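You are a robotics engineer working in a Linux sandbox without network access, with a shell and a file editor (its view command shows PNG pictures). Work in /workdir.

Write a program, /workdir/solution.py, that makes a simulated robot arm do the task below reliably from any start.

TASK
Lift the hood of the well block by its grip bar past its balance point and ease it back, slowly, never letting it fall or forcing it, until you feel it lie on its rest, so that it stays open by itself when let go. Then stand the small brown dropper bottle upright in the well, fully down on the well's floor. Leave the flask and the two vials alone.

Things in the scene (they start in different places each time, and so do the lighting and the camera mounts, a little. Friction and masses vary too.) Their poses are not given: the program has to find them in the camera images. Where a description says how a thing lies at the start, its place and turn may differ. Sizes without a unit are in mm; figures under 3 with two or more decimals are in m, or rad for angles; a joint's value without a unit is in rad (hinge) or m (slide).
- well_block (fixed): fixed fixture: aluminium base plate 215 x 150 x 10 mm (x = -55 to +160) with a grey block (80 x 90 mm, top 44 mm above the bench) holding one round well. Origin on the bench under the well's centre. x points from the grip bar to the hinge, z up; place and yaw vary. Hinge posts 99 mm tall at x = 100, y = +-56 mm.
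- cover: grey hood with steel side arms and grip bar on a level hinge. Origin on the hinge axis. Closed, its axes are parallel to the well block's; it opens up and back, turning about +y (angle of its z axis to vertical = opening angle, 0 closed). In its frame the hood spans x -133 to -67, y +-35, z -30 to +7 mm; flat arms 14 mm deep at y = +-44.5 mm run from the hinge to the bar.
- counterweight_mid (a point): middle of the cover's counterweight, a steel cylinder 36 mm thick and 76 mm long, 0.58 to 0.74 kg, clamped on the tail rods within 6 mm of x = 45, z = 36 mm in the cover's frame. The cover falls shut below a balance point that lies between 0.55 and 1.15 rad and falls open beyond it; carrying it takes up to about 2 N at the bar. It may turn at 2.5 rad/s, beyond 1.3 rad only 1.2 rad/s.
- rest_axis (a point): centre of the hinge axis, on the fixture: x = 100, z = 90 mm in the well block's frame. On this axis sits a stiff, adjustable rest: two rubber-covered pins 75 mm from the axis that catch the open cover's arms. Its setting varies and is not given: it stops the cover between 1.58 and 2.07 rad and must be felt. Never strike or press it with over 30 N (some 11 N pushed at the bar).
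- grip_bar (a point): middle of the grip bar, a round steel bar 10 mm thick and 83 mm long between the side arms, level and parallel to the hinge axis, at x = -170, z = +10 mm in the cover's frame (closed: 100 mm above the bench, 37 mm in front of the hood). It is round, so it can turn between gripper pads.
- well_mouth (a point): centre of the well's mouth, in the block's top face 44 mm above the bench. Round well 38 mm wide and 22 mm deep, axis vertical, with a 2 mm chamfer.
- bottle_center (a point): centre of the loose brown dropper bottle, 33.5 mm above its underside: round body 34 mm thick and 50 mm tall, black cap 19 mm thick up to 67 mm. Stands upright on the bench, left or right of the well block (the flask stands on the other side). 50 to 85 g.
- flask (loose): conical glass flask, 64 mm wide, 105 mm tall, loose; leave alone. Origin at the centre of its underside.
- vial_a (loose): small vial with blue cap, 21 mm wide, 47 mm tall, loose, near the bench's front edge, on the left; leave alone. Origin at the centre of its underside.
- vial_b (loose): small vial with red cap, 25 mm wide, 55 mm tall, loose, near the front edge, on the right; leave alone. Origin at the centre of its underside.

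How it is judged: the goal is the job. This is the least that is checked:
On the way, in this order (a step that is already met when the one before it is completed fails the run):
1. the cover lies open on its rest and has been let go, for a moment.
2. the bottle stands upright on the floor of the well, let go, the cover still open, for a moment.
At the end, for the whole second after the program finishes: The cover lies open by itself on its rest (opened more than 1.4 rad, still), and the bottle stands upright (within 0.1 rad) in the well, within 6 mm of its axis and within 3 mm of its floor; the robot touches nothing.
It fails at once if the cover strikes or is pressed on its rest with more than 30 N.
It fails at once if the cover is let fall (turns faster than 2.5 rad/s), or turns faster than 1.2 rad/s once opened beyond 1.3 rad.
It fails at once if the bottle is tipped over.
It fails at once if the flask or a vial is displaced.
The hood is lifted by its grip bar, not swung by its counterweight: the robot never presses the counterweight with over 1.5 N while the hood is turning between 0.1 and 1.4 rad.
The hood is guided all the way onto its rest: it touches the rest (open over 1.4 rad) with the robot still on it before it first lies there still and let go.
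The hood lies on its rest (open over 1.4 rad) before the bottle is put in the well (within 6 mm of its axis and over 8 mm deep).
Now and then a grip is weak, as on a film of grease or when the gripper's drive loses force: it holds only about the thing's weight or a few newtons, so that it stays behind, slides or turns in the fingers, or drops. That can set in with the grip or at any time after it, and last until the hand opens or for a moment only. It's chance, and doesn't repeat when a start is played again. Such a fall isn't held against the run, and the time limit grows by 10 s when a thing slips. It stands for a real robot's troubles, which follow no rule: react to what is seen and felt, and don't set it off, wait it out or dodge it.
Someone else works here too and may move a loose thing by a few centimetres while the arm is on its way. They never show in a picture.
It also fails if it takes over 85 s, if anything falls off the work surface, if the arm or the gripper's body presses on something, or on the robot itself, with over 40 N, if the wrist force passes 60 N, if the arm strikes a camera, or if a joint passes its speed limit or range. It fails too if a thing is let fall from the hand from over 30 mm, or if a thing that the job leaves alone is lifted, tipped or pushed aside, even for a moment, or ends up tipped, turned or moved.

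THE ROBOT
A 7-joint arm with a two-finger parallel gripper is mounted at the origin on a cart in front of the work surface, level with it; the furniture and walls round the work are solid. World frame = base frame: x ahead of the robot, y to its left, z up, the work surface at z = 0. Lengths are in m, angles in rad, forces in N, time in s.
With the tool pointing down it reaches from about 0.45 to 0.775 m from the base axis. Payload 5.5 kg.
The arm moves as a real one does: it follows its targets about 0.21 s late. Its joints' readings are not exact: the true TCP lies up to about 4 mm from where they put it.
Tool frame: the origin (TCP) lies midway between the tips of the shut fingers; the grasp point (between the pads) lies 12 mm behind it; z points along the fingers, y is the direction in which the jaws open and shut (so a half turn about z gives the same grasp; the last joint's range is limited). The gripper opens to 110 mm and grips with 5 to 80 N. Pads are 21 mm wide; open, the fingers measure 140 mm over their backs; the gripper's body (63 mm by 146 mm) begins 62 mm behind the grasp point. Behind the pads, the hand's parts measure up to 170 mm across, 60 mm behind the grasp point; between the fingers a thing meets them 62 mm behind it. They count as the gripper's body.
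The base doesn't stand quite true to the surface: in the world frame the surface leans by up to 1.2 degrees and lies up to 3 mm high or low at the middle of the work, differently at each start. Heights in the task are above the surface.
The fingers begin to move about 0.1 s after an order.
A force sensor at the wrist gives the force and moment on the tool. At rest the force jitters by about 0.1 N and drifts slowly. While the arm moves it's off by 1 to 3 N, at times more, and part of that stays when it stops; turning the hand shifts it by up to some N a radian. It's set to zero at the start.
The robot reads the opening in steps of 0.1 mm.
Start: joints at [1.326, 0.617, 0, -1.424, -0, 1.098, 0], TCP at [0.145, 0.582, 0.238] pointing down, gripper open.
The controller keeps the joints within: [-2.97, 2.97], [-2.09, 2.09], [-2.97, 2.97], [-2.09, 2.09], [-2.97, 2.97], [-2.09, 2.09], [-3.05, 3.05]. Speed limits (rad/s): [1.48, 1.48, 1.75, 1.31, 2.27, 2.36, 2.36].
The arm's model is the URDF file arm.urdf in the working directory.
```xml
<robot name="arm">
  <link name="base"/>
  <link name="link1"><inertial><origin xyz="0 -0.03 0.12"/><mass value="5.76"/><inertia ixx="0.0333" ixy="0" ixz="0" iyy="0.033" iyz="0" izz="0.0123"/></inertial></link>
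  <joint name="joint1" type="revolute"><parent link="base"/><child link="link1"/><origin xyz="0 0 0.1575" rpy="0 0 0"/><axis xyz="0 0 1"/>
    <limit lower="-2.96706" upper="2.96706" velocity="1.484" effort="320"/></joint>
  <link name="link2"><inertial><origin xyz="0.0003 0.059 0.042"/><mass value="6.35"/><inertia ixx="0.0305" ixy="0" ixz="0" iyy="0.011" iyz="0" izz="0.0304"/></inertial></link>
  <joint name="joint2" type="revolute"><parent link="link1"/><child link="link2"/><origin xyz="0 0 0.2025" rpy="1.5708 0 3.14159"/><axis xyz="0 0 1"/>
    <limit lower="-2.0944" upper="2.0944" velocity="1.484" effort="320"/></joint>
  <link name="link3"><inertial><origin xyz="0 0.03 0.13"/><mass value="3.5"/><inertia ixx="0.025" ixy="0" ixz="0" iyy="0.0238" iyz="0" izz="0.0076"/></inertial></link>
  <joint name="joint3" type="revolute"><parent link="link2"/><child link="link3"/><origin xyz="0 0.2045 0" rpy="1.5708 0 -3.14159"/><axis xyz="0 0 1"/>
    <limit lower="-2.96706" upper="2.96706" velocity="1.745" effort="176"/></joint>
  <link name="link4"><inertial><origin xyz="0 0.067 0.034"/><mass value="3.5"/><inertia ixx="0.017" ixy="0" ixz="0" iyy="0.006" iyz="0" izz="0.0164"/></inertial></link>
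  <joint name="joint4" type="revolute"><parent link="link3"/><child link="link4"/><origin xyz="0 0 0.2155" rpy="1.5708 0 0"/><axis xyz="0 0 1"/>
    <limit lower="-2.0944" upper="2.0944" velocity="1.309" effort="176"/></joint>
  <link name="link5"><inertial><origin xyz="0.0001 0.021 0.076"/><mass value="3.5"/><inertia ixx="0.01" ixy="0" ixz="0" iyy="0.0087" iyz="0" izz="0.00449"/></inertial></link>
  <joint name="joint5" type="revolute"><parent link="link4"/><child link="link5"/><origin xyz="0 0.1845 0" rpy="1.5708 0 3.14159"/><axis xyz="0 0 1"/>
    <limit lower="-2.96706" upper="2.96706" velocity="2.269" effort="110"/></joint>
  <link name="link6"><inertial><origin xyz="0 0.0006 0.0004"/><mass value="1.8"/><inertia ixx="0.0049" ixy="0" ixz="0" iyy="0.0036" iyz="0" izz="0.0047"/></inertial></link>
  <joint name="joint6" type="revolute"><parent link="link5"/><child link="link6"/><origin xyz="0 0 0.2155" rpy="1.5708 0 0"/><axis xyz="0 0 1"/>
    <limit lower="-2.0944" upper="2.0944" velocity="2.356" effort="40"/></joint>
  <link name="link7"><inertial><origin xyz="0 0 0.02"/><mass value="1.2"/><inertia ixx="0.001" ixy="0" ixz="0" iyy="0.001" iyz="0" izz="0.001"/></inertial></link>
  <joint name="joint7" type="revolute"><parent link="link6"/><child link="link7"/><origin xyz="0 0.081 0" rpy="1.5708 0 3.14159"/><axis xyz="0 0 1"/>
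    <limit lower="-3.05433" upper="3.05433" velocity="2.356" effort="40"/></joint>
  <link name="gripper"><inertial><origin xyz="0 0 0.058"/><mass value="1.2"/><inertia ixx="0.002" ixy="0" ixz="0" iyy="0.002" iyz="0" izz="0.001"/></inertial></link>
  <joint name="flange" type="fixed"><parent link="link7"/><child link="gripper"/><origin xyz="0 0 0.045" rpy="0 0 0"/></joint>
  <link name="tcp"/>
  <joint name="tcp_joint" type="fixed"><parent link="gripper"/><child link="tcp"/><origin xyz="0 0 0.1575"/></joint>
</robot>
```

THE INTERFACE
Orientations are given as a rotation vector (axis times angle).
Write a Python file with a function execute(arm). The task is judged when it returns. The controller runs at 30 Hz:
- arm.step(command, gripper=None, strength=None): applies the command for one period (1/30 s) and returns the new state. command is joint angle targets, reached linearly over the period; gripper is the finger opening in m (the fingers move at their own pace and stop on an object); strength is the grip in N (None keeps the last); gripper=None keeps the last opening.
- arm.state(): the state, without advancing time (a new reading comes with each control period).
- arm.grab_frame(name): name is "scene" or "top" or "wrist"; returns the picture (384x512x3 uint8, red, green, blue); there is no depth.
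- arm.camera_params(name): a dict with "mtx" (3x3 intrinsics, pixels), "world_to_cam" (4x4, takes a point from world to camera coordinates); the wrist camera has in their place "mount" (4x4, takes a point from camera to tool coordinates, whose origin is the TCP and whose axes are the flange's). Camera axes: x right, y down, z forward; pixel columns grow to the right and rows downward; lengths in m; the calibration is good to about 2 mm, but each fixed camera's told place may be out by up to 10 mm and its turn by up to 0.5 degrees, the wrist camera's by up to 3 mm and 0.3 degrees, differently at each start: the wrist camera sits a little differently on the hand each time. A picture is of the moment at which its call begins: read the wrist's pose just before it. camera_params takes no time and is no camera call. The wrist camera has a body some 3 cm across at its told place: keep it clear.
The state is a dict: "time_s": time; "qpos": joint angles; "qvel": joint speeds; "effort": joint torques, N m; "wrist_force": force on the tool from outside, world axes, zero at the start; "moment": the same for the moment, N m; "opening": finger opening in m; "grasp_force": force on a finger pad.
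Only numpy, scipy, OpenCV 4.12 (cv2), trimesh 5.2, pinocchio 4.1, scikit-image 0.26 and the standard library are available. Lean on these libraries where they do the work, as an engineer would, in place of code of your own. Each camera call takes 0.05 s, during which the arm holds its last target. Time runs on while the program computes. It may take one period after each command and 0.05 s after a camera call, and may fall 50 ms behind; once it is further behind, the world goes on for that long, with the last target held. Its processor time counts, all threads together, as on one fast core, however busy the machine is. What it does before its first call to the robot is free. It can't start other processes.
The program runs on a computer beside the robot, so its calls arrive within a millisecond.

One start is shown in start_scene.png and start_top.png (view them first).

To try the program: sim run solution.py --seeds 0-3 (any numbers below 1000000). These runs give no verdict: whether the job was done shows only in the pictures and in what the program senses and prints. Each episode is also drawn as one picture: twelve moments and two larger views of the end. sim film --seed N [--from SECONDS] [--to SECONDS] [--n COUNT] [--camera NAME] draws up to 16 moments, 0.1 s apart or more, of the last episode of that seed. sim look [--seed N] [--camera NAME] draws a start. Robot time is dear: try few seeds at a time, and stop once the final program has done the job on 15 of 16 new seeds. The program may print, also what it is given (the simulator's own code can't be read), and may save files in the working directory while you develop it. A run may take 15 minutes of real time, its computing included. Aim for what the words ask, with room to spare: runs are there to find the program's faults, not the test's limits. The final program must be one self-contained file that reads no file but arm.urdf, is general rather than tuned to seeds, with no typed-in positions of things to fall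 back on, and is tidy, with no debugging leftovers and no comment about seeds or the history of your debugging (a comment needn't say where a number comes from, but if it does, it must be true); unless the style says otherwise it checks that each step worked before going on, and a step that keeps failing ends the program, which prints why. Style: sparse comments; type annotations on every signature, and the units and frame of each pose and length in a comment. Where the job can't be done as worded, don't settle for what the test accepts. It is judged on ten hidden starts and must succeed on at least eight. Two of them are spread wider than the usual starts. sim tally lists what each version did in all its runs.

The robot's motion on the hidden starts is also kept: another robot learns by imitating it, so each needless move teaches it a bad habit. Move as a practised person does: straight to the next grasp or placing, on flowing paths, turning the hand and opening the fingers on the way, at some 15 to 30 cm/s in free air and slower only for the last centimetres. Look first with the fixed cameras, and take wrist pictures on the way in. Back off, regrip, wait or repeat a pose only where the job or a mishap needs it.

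View /workdir/start_scene.png

View /workdir/start_top.png

```bash
cd /workdir; ls -la; sim --help; sim run --help; sim look --help; sim film --help; nproc; python -V; python -c "import matplotlib"
```

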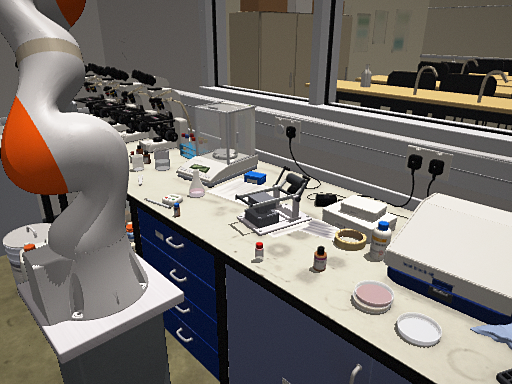

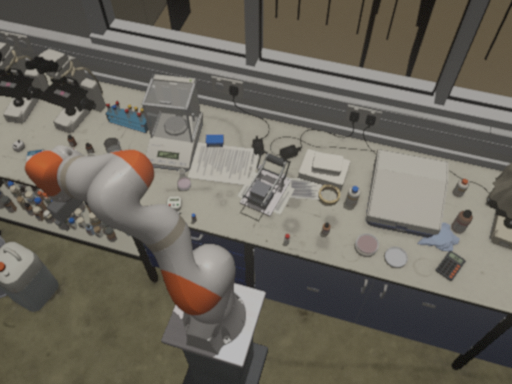

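```text
total 612
drwxr-xr-x  3 agent agent   4096 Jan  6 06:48 .
drwxr-xr-x 23 root  root    4096 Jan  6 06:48 ..
-rw-r--r--  1 agent agent   3287 Jan  1  1970 arm.urdf
drwxr-xr-x  2 agent agent   4096 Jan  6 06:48 pics
-rw-r--r--  1 agent agent 339831 Jan  1  1970 start_scene.png
-rw-r--r--  1 agent agent 269535 Jan  1  1970 start_top.png
usage: sim [-h] {run,look,film,tally} ...

positional arguments:
  {run,look,film,tally}

options:
  -h, --help            show this help message and exit
usage: sim run [-h] [--seeds SEEDS] [--film] program

positional arguments:
  program

options:
  -h, --help     show this help message and exit
  --seeds SEEDS
  --film
usage: sim look [-h] [--seed SEED] [--camera CAMERA]

options:
  -h, --help       show this help message and exit
  --seed SEED
  --camera CAMERA
usage: sim film [-h] [--seed SEED] [--from START] [--to STOP] [--n N]
                [--camera CAMERA]

options:
  -h, --help       show this help message and exit
  --seed SEED
  --from START
  --to STOP
  --n N
  --camera CAMERA
4
Python 3.13.15
Traceback (most recent call last):
  File "<string>", line 1, in <module>
    import matplotlib
ModuleNotFoundError: No module named 'matplotlib'
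```

```bash
cd /workdir; mkdir -p dev data; cat > dev/probe.py <<'E'
import numpy as np, cv2, pickle, os, time
def execute(arm):
    s=arm.state(); print(s)
    d={'state':s}
    for n in ['scene','top','wrist']:
        d[n]=arm.grab_frame(n); d[n+'_p']=arm.camera_params(n); print(n,d[n+'_p'])
    k=len(os.listdir('data'))
    pickle.dump(d,open(f'data/start_{k}_{os.getpid()}.pkl','wb'))
E
time sim run dev/probe.py --seeds 0-1; ls data pics; sim look --seed 2; sim look --seed 2 --camera wrist; sim tally
```

```text
seed 0: ran (1.45 s)
  peaks (forces smoothed over 0.04 s; joint_speed as a share of its limit): {'wrist_N': 0.03, 'joint_speed': 0.0}
  printed:
    {'time_s': 0.0, 'qpos': array([ 1.32599737e+00,  6.17298709e-01,  5.11345164e-06, -1.42439854e+00,
            2.31248429e-08,  1.09829417e+00,  4.99951499e-06]), 'qvel': array([-8.15299390e-04, -6.54265522e-04, -7.35578423e-04,  1.65821413e-05,
            2.66821828e-04,  1.60499070e-03, -2.49217124e-05]), 'effort': array([-2.16260359e-01, -6.04701634e+01, -5.57396640e-01,  2.44818862e+01,
           -6.47383760e-01,  5.61939986e-02,  1.13891794e-02]), 'wrist_force': array([0., 0., 0.]), 'moment': array([-0.00209853, -0.00135741, -0.00315653]), 'grasp_force': 0.0, 'opening': 0.11049999999999999}
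    scene {'mtx': array([[390.73787733,   0.        , 256.61879682],
           [  0.        , 390.73787733, 195.68817084],
           [  0.        ,   0.        ,   1.        ]]), 'world_to_cam': array([[ 0.73000262, -0.68219774, -0.04126035, -0.38411889],
           [-0.28453194, -0.2484702 , -0.92590719,  0.24589951],
           [ 0.62139983,  0.68765457, -0.37549095,  0.97838963],
           [ 0.        ,  0.        ,  0.        ,  1.        ]])}
    top {'mtx': array([[513.10015468,   0.        , 253.78212802],
           [  0.        , 513.10015468, 192.95651062],
           [  0.        ,   0.        ,   1.        ]]), 'world_to_cam': array([[ 0.29088132, -0.95672245, -0.00837945, -0.14146197],
           [-0.7918352 , -0.23581481, -0.56337234,  0.50093688],
           [ 0.53701497,  0.17050963, -0.82616063,  1.92565031],
           [ 0.        ,  0.        ,  0.        ,  1.        ]])}
    wrist {'mtx': array([[407.55413487,   0.        , 251.3072358 ],
           [  0.        , 407.55413487, 190.39828901],
           [  0.        ,   0.        ,   1.        ]]), 'mount': array([[ 8.65104201e-05,  9.48522831e-01,  3.16708748e-01,
            -8.10341268e-02],
           [-9.99999554e-01, -2.15962225e-04,  9.19947695e-04,
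             2.12190907e-02],
           [ 9.40988519e-04, -3.16708686e-01,  9.48522389e-01,
            -1.36841320e-01],
           [ 0.00000000e+00,  0.00000000e+00,  0.00000000e+00,
             1.00000000e+00]])}
seed 1: ran (1.45 s)
  peaks (forces smoothed over 0.04 s; joint_speed as a share of its limit): {'wrist_N': 0.03, 'joint_speed': 0.0}
  printed:
    {'time_s': 0.0, 'qpos': array([ 1.32600076e+00,  6.17301666e-01,  6.45211135e-07, -1.42440176e+00,
            9.34671607e-07,  1.09830296e+00, -1.36550737e-06]), 'qvel': array([-7.22014596e-04, -5.81598206e-05,  8.81348466e-04,  3.39206145e-04,
            3.20727626e-04,  5.23062134e-04,  3.93636389e-04]), 'effort': array([-9.84871843e-01, -5.99153027e+01, -9.17052652e-01,  2.47487681e+01,
           -6.80448915e-01,  7.17420581e-03,  1.11337214e-02]), 'wrist_force': array([0., 0., 0.]), 'moment': array([ 0.00311489, -0.00712673,  0.00210852]), 'grasp_force': 0.0, 'opening': 0.11049999999999999}
    scene {'mtx': array([[390.73787733,   0.        , 256.61879682],
           [  0.        , 390.73787733, 195.68817084],
           [  0.        ,   0.        ,   1.        ]]), 'world_to_cam': array([[ 0.73461227, -0.67830693, -0.01563709, -0.39616112],
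           [-0.27735648, -0.27918654, -0.91930858,  0.24992386],
           [ 0.61920772,  0.67967241, -0.39322668,  0.95354247],
           [ 0.        ,  0.        ,  0.        ,  1.        ]])}
    top {'mtx': array([[513.10015468,   0.        , 253.78212802],
           [  0.        , 513.10015468, 192.95651062],
           [  0.        ,   0.        ,   1.        ]]), 'world_to_cam': array([[ 0.27502096, -0.9612158 , -0.02067983, -0.12293983],
           [-0.81401797, -0.22135171, -0.53700853,  0.47337614],
           [ 0.51160357,  0.16452235, -0.8433233 ,  1.9355204 ],
           [ 0.        ,  0.        ,  0.        ,  1.        ]])}
    wrist {'mtx': array([[407.55413487,   0.        , 251.3072358 ],
           [  0.        , 407.55413487, 190.39828901],
           [  0.        ,   0.        ,   1.        ]]), 'mount': array([[ 8.65104201e-05,  9.48522831e-01,  3.16708748e-01,
            -8.10343294e-02],
           [-9.99999554e-01, -2.15962225e-04,  9.19947695e-04,
             2.12211920e-02],
           [ 9.40988519e-04, -3.16708686e-01,  9.48522389e-01,
            -1.36841140e-01],
           [ 0.00000000e+00,  0.00000000e+00,  0.00000000e+00,
             1.00000000e+00]])}
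2 run
data:
start_0_895.pkl
start_1_894.pkl

pics:
picture: /workdir/pics/look_1.png
picture: /workdir/pics/look_2.png
version 1, dev/probe.py: 2 runs, on seeds 0-1; peak wrist force 0 N, highest fall 0 mm, largest shift of a thing to be left alone 0 mm
The program as it stands hasn't run.

real	0m28.435s
user	0m0.023s
sys	0m0.019s
```

View /workdir/pics/look_1.png

View /workdir/pics/look_2.png

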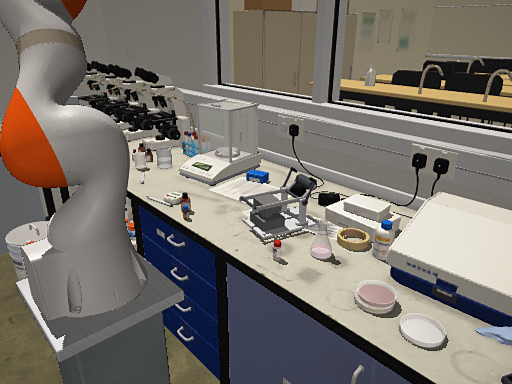

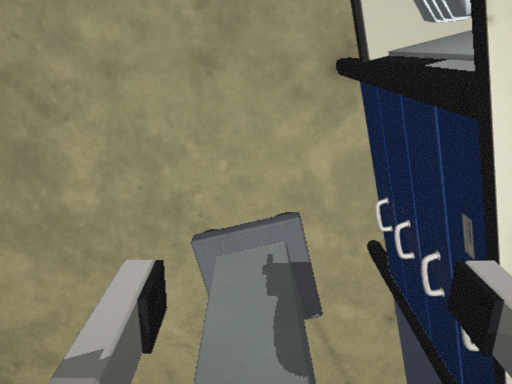

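```bash
cd /workdir; cat > dev/rect.py <<'E'
import numpy as np, cv2, pickle, glob,sys
def rect(img,p,z=0.0,x0=0.3,x1=1.0,y0=-0.5,y1=0.5,res=0.00125):
    xs=np.arange(x1,x0,-res); ys=np.arange(y1,y0,-res)
    X,Y=np.meshgrid(xs,ys,indexing='ij')
    P=np.stack([X,Y,np.full_like(X,z),np.ones_like(X)],-1)@p['world_to_cam'].T
    uv=P[...,:3]@p['mtx'].T; uv=(uv[...,:2]/uv[...,2:]).astype(np.float32)
    o=cv2.remap(img,uv[...,0],uv[...,1],cv2.INTER_CUBIC)
    for x in np.arange(x0,x1,0.1):
        for y in np.arange(y0,y1,0.1):
            cv2.circle(o,(int((y1-y)/res),int((x1-x)/res)),2,(0,255,0) if abs(y)>1e-6 else (255,0,0),-1)
    return o
if __name__=='__main__':
    rows=[]
    for f in sorted(glob.glob('data/start*')):
        d=pickle.load(open(f,'rb'))
        rows.append(np.hstack([rect(d[n],d[n+'_p']) for n in ['top','scene']]))
        for n in ['top','scene']: print(np.linalg.inv(d[n+'_p']['world_to_cam'])[:3,3])
    cv2.imwrite('pics/r.png',np.vstack(rows)[...,::-1])
E
python dev/rect.py
```

View /workdir/pics/r.png

```text
[-0.57107142 -0.33182546  1.8839341 ]
[-0.23009803 -0.84703996  0.59852068]
[-0.59629494 -0.34555344  1.87192508]
[-0.25759708 -0.87374043  0.5792077 ]
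```

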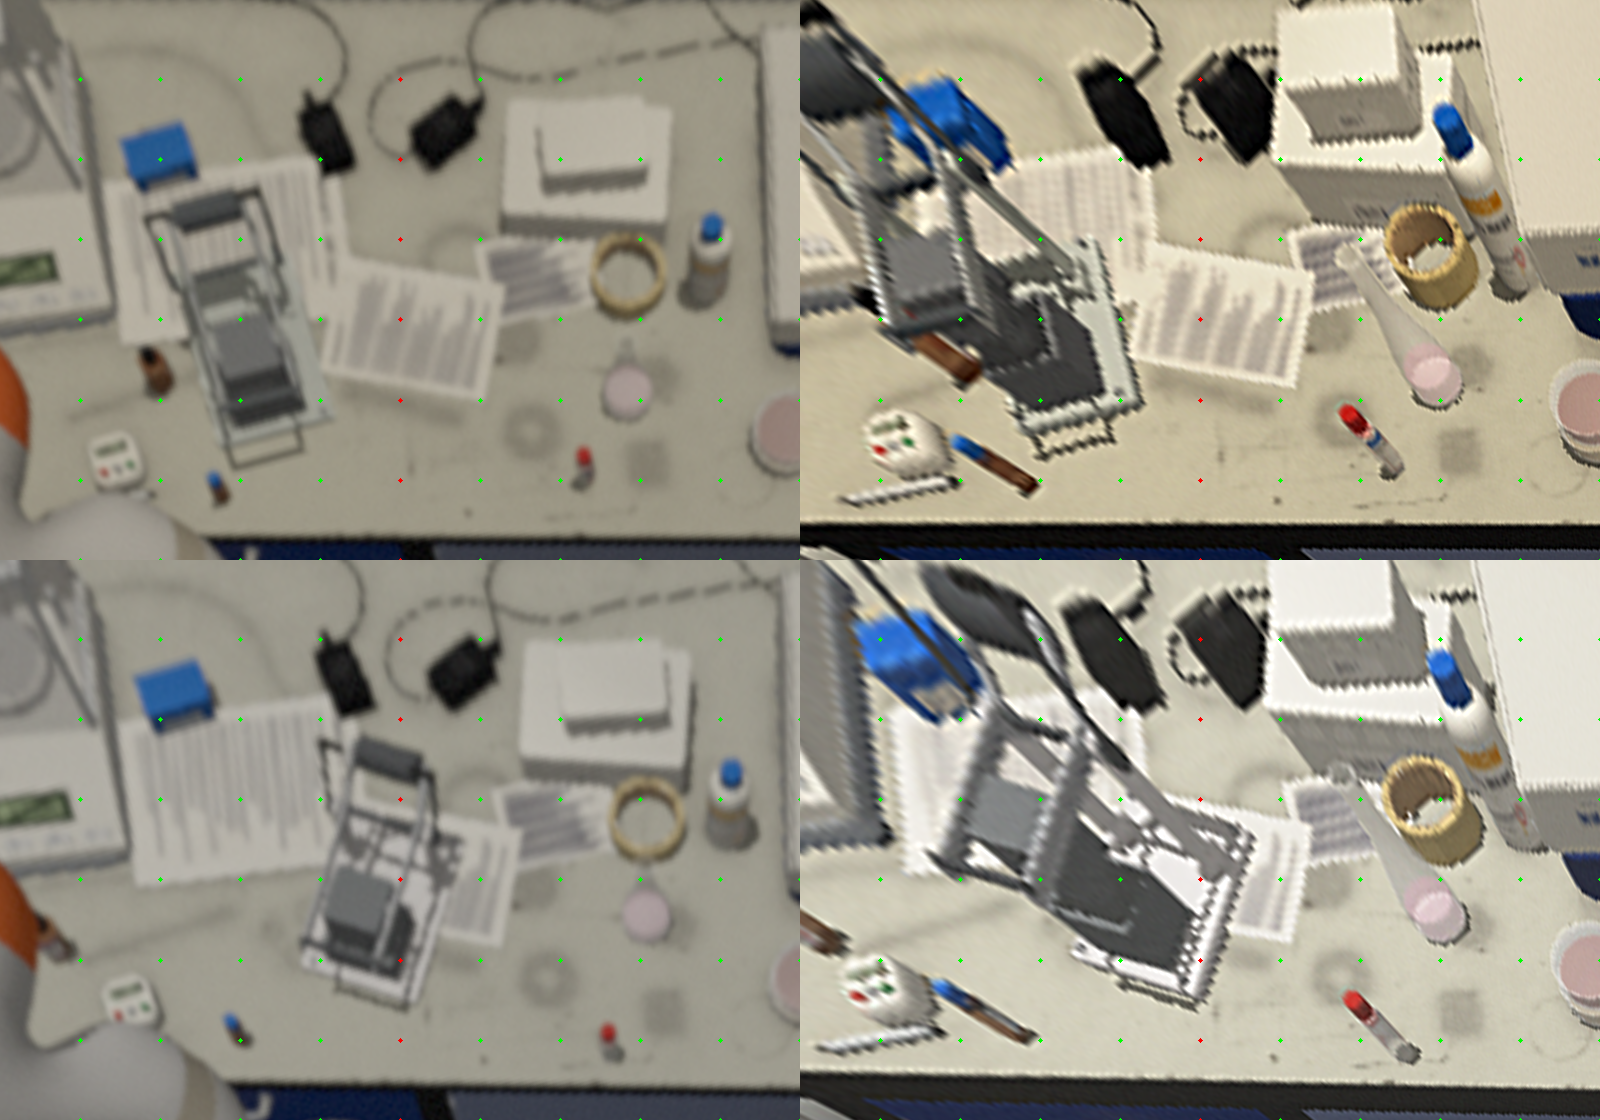

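```bash
cd /workdir; rm data/*; cat > dev/probe.py <<'E'
import numpy as np, cv2, pickle, os, time
import pinocchio as pin
M=pin.buildModelFromUrdf('arm.urdf'); D=M.createData(); F=M.getFrameId('tcp')
def fk(q):
    pin.framesForwardKinematics(M,D,q); return D.oMf[F].homogeneous.copy()
def ik(T,q):
    q=q.copy()
    for _ in range(60):
        C=fk(q); e=np.r_[T[:3,3]-C[:3,3],pin.log3(T[:3,:3]@C[:3,:3].T)]
        J=pin.computeFrameJacobian(M,D,q,F,pin.LOCAL_WORLD_ALIGNED); J[:,2]=0
        q+=np.clip(J.T@np.linalg.solve(J@J.T+1e-5*np.eye(6),e),-.3,.3)
    return q
def pose(p,yaw):
    T=np.eye(4); T[:3,:3]=pin.rpy.rpyToMatrix(0,0,yaw)@np.diag([-1,1,-1.]); T[:3,3]=p; return T
def execute(arm):
    s=arm.state(); d={'state':s,'w':[]}
    for n in ['scene','top','wrist']:
        d[n]=arm.grab_frame(n); d[n+'_p']=arm.camera_params(n)
    q=s['qpos'].copy()
    if MOVE:
      for p,yaw in [((0.5,0.2,0.32),1.4),((0.5,0.1,0.22),1.57),((0.5,0.1,0.22),2.8)]:
        g=ik(pose(p,yaw),q); n=int(30*max(0.8,np.abs(g-q).max()/0.8))
        for i in range(1,n+1):
            u=i/n; s=arm.step(q+(g-q)*(3*u*u-2*u**3))
            if i==n//2: d['w'].append((s,arm.grab_frame('wrist')))
        for i in range(12): s=arm.step(g)
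        d['w'].append((s,arm.grab_frame('wrist'))); q=g
        print(g.round(2),s['wrist_force'].round(2))
    pickle.dump(d,open(f'data/start_{time.time():.3f}_{os.getpid()}.pkl','wb'))
MOVE=True
E
sim run dev/probe.py --seeds 0; sim run dev/probe.py --seeds 1
python - <<'E'
import pickle,glob,cv2,numpy as np
r=[]
for f in sorted(glob.glob('data/start*')):
    d=pickle.load(open(f,'rb')); w=[x[1] for x in d['w']]; r+=[np.hstack(w[:3]),np.hstack(w[3:])]
cv2.imwrite('pics/r.png',np.vstack(r)[...,::-1])
E
```

View /workdir/pics/r.png

```text
seed 0: ran (6.55 s)
  peaks (forces smoothed over 0.04 s; joint_speed as a share of its limit): {'wrist_N': 3.95, 'joint_speed': 0.67}
  printed:
    [ 0.38  0.4   0.   -1.53 -0.    1.21 -1.02] [ 0.02 -0.1  -0.05]
    [ 0.2   0.46  0.   -1.74 -0.    0.95 -1.37] [-0.77  0.04 -0.6 ]
    [ 0.2   0.46  0.   -1.74 -0.    0.95 -2.6 ] [-3.32 -1.83 -0.19]
seed 0 drawn, picture: /workdir/pics/film_3_0.png
1 run
seed 1: ran (6.55 s)
  peaks (forces smoothed over 0.04 s; joint_speed as a share of its limit): {'wrist_N': 3.95, 'joint_speed': 0.67}
  printed:
    [ 0.38  0.4   0.   -1.53 -0.    1.21 -1.02] [-0.19  0.19  0.41]
    [ 0.2   0.46  0.   -1.74 -0.    0.95 -1.37] [ 0.25  0.4  -0.04]
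    [ 0.2   0.46  0.   -1.74 -0.    0.95 -2.6 ] [0.58 2.6  0.14]
seed 1 drawn, picture: /workdir/pics/film_4_1.png
1 run
```

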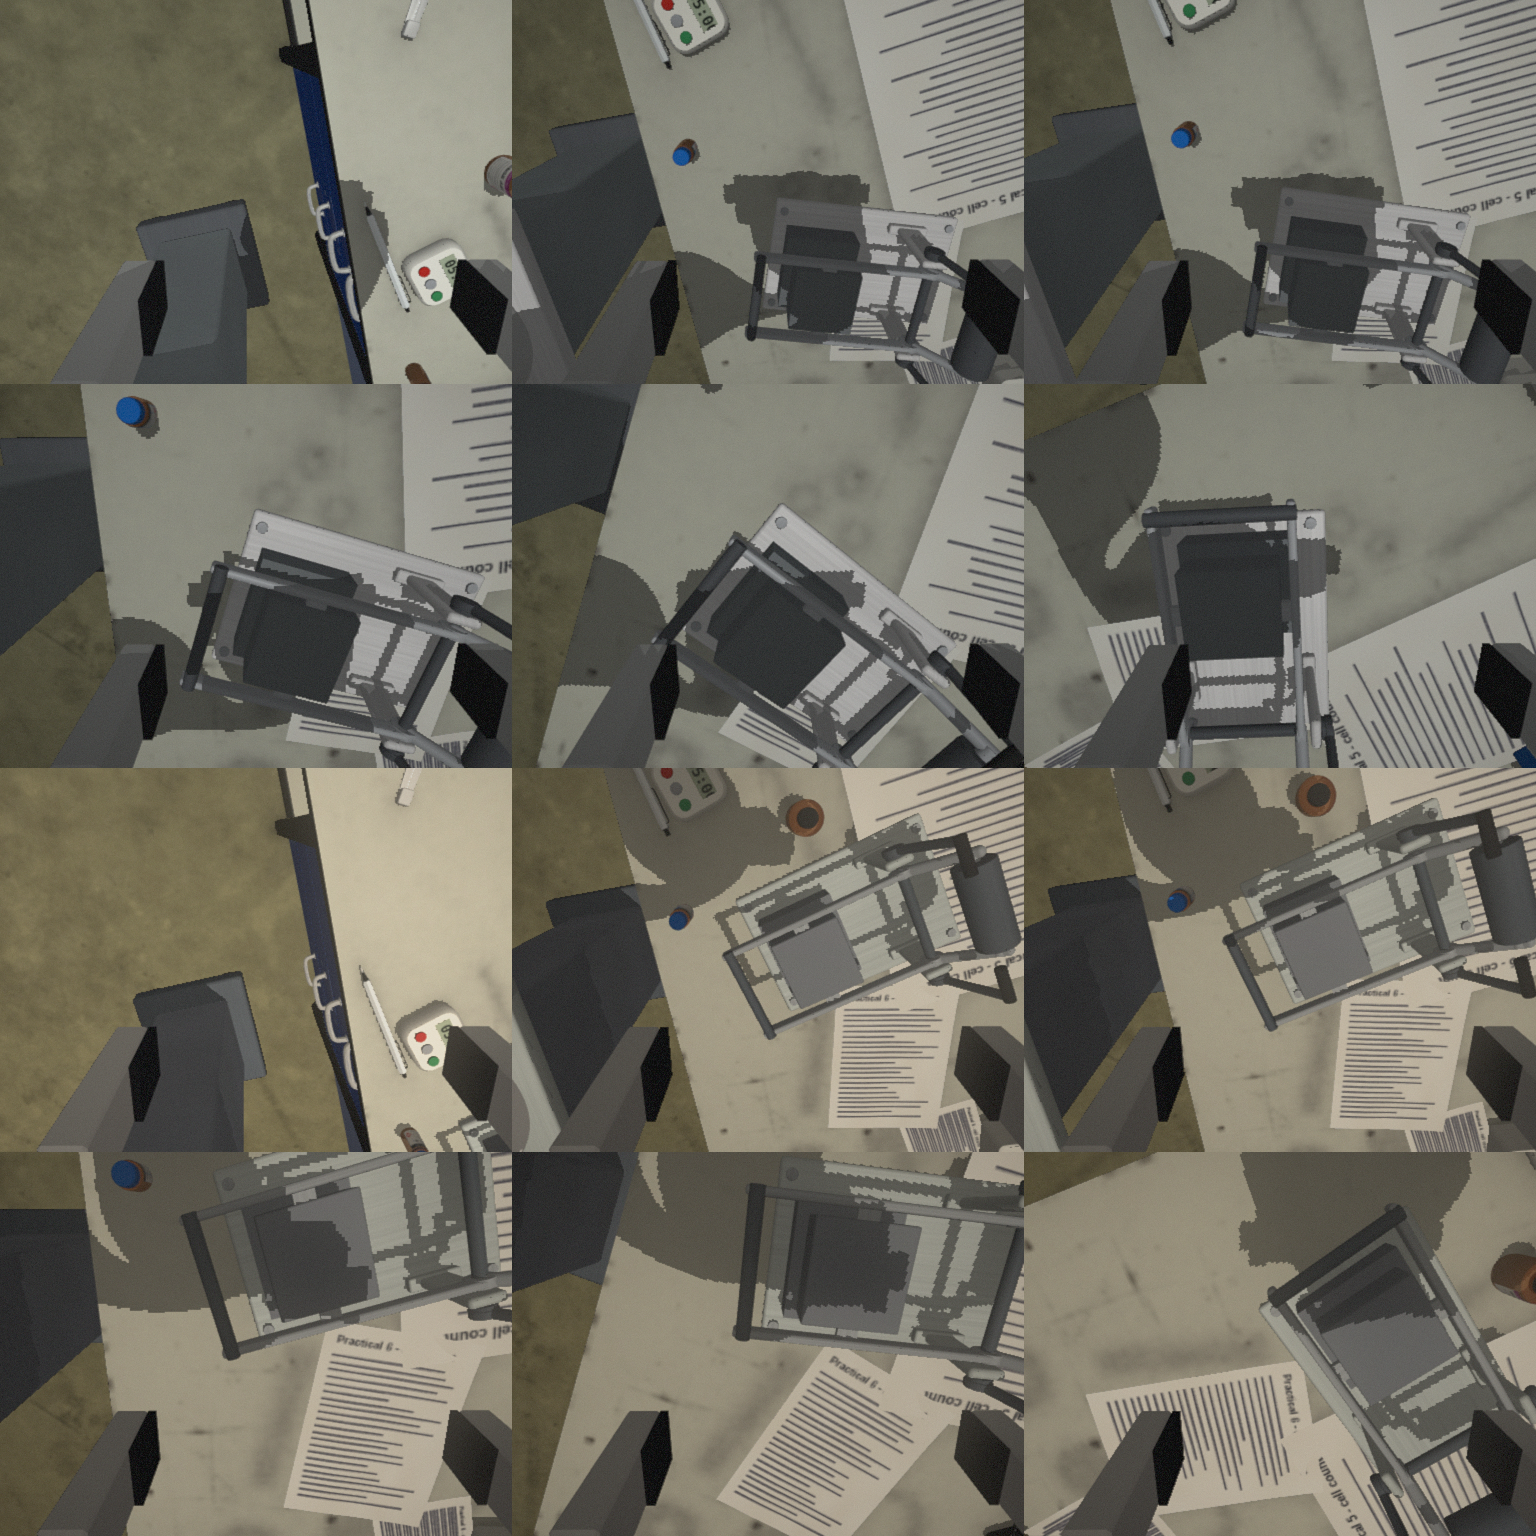

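```bash
cd /workdir; mkdir -p data/fly; mv data/start* data/fly/; sed -i 's/^MOVE=True/MOVE=False/' dev/probe.py; sim run dev/probe.py --seeds 2-17 | tail -3
python - <<'E'
import pickle,glob,cv2,numpy as np,sys
sys.path.insert(0,'dev'); from rect import rect
fs=sorted(glob.glob('data/fly/start*'))
d=pickle.load(open(fs[0],'rb')); e=pickle.load(open(fs[1],'rb'))
g=lambda a:(255*(np.clip(a/170,0,1))**0.7).astype(np.uint8)
a=cv2.resize(g(d['w'][3][1][100:384,150:512]),None,fx=3,fy=3,interpolation=cv2.INTER_CUBIC)
b=cv2.resize(g(e['w'][2][1][10:294,150:512]),None,fx=3,fy=3,interpolation=cv2.INTER_CUBIC)
cv2.imwrite('pics/r.png',np.vstack([a,b])[...,::-1])
T=[];S=[]
for f in sorted(glob.glob('data/start*')):
    d=pickle.load(open(f,'rb')); T.append(rect(d['top'],d['top_p'],y0=-.6,y1=.6,res=.0025)); S.append(cv2.resize(d['scene'][130:310,130:370],None,fx=2,fy=2,interpolation=cv2.INTER_CUBIC))
cv2.imwrite('pics/t.png',np.vstack([np.hstack(T[i:i+4]) for i in range(0,16,4)])[...,::-1])
cv2.imwrite('pics/s.png',np.vstack([np.hstack(S[i:i+4]) for i in range(0,16,4)])[...,::-1])
E
```

View /workdir/pics/r.png

View /workdir/pics/t.png

View /workdir/pics/s.png

```text
seed 17: ran (1.45 s)
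  peaks (forces smoothed over 0.04 s; joint_speed as a share of its limit): {'wrist_N': 0.03, 'joint_speed': 0.0}
16 run
```

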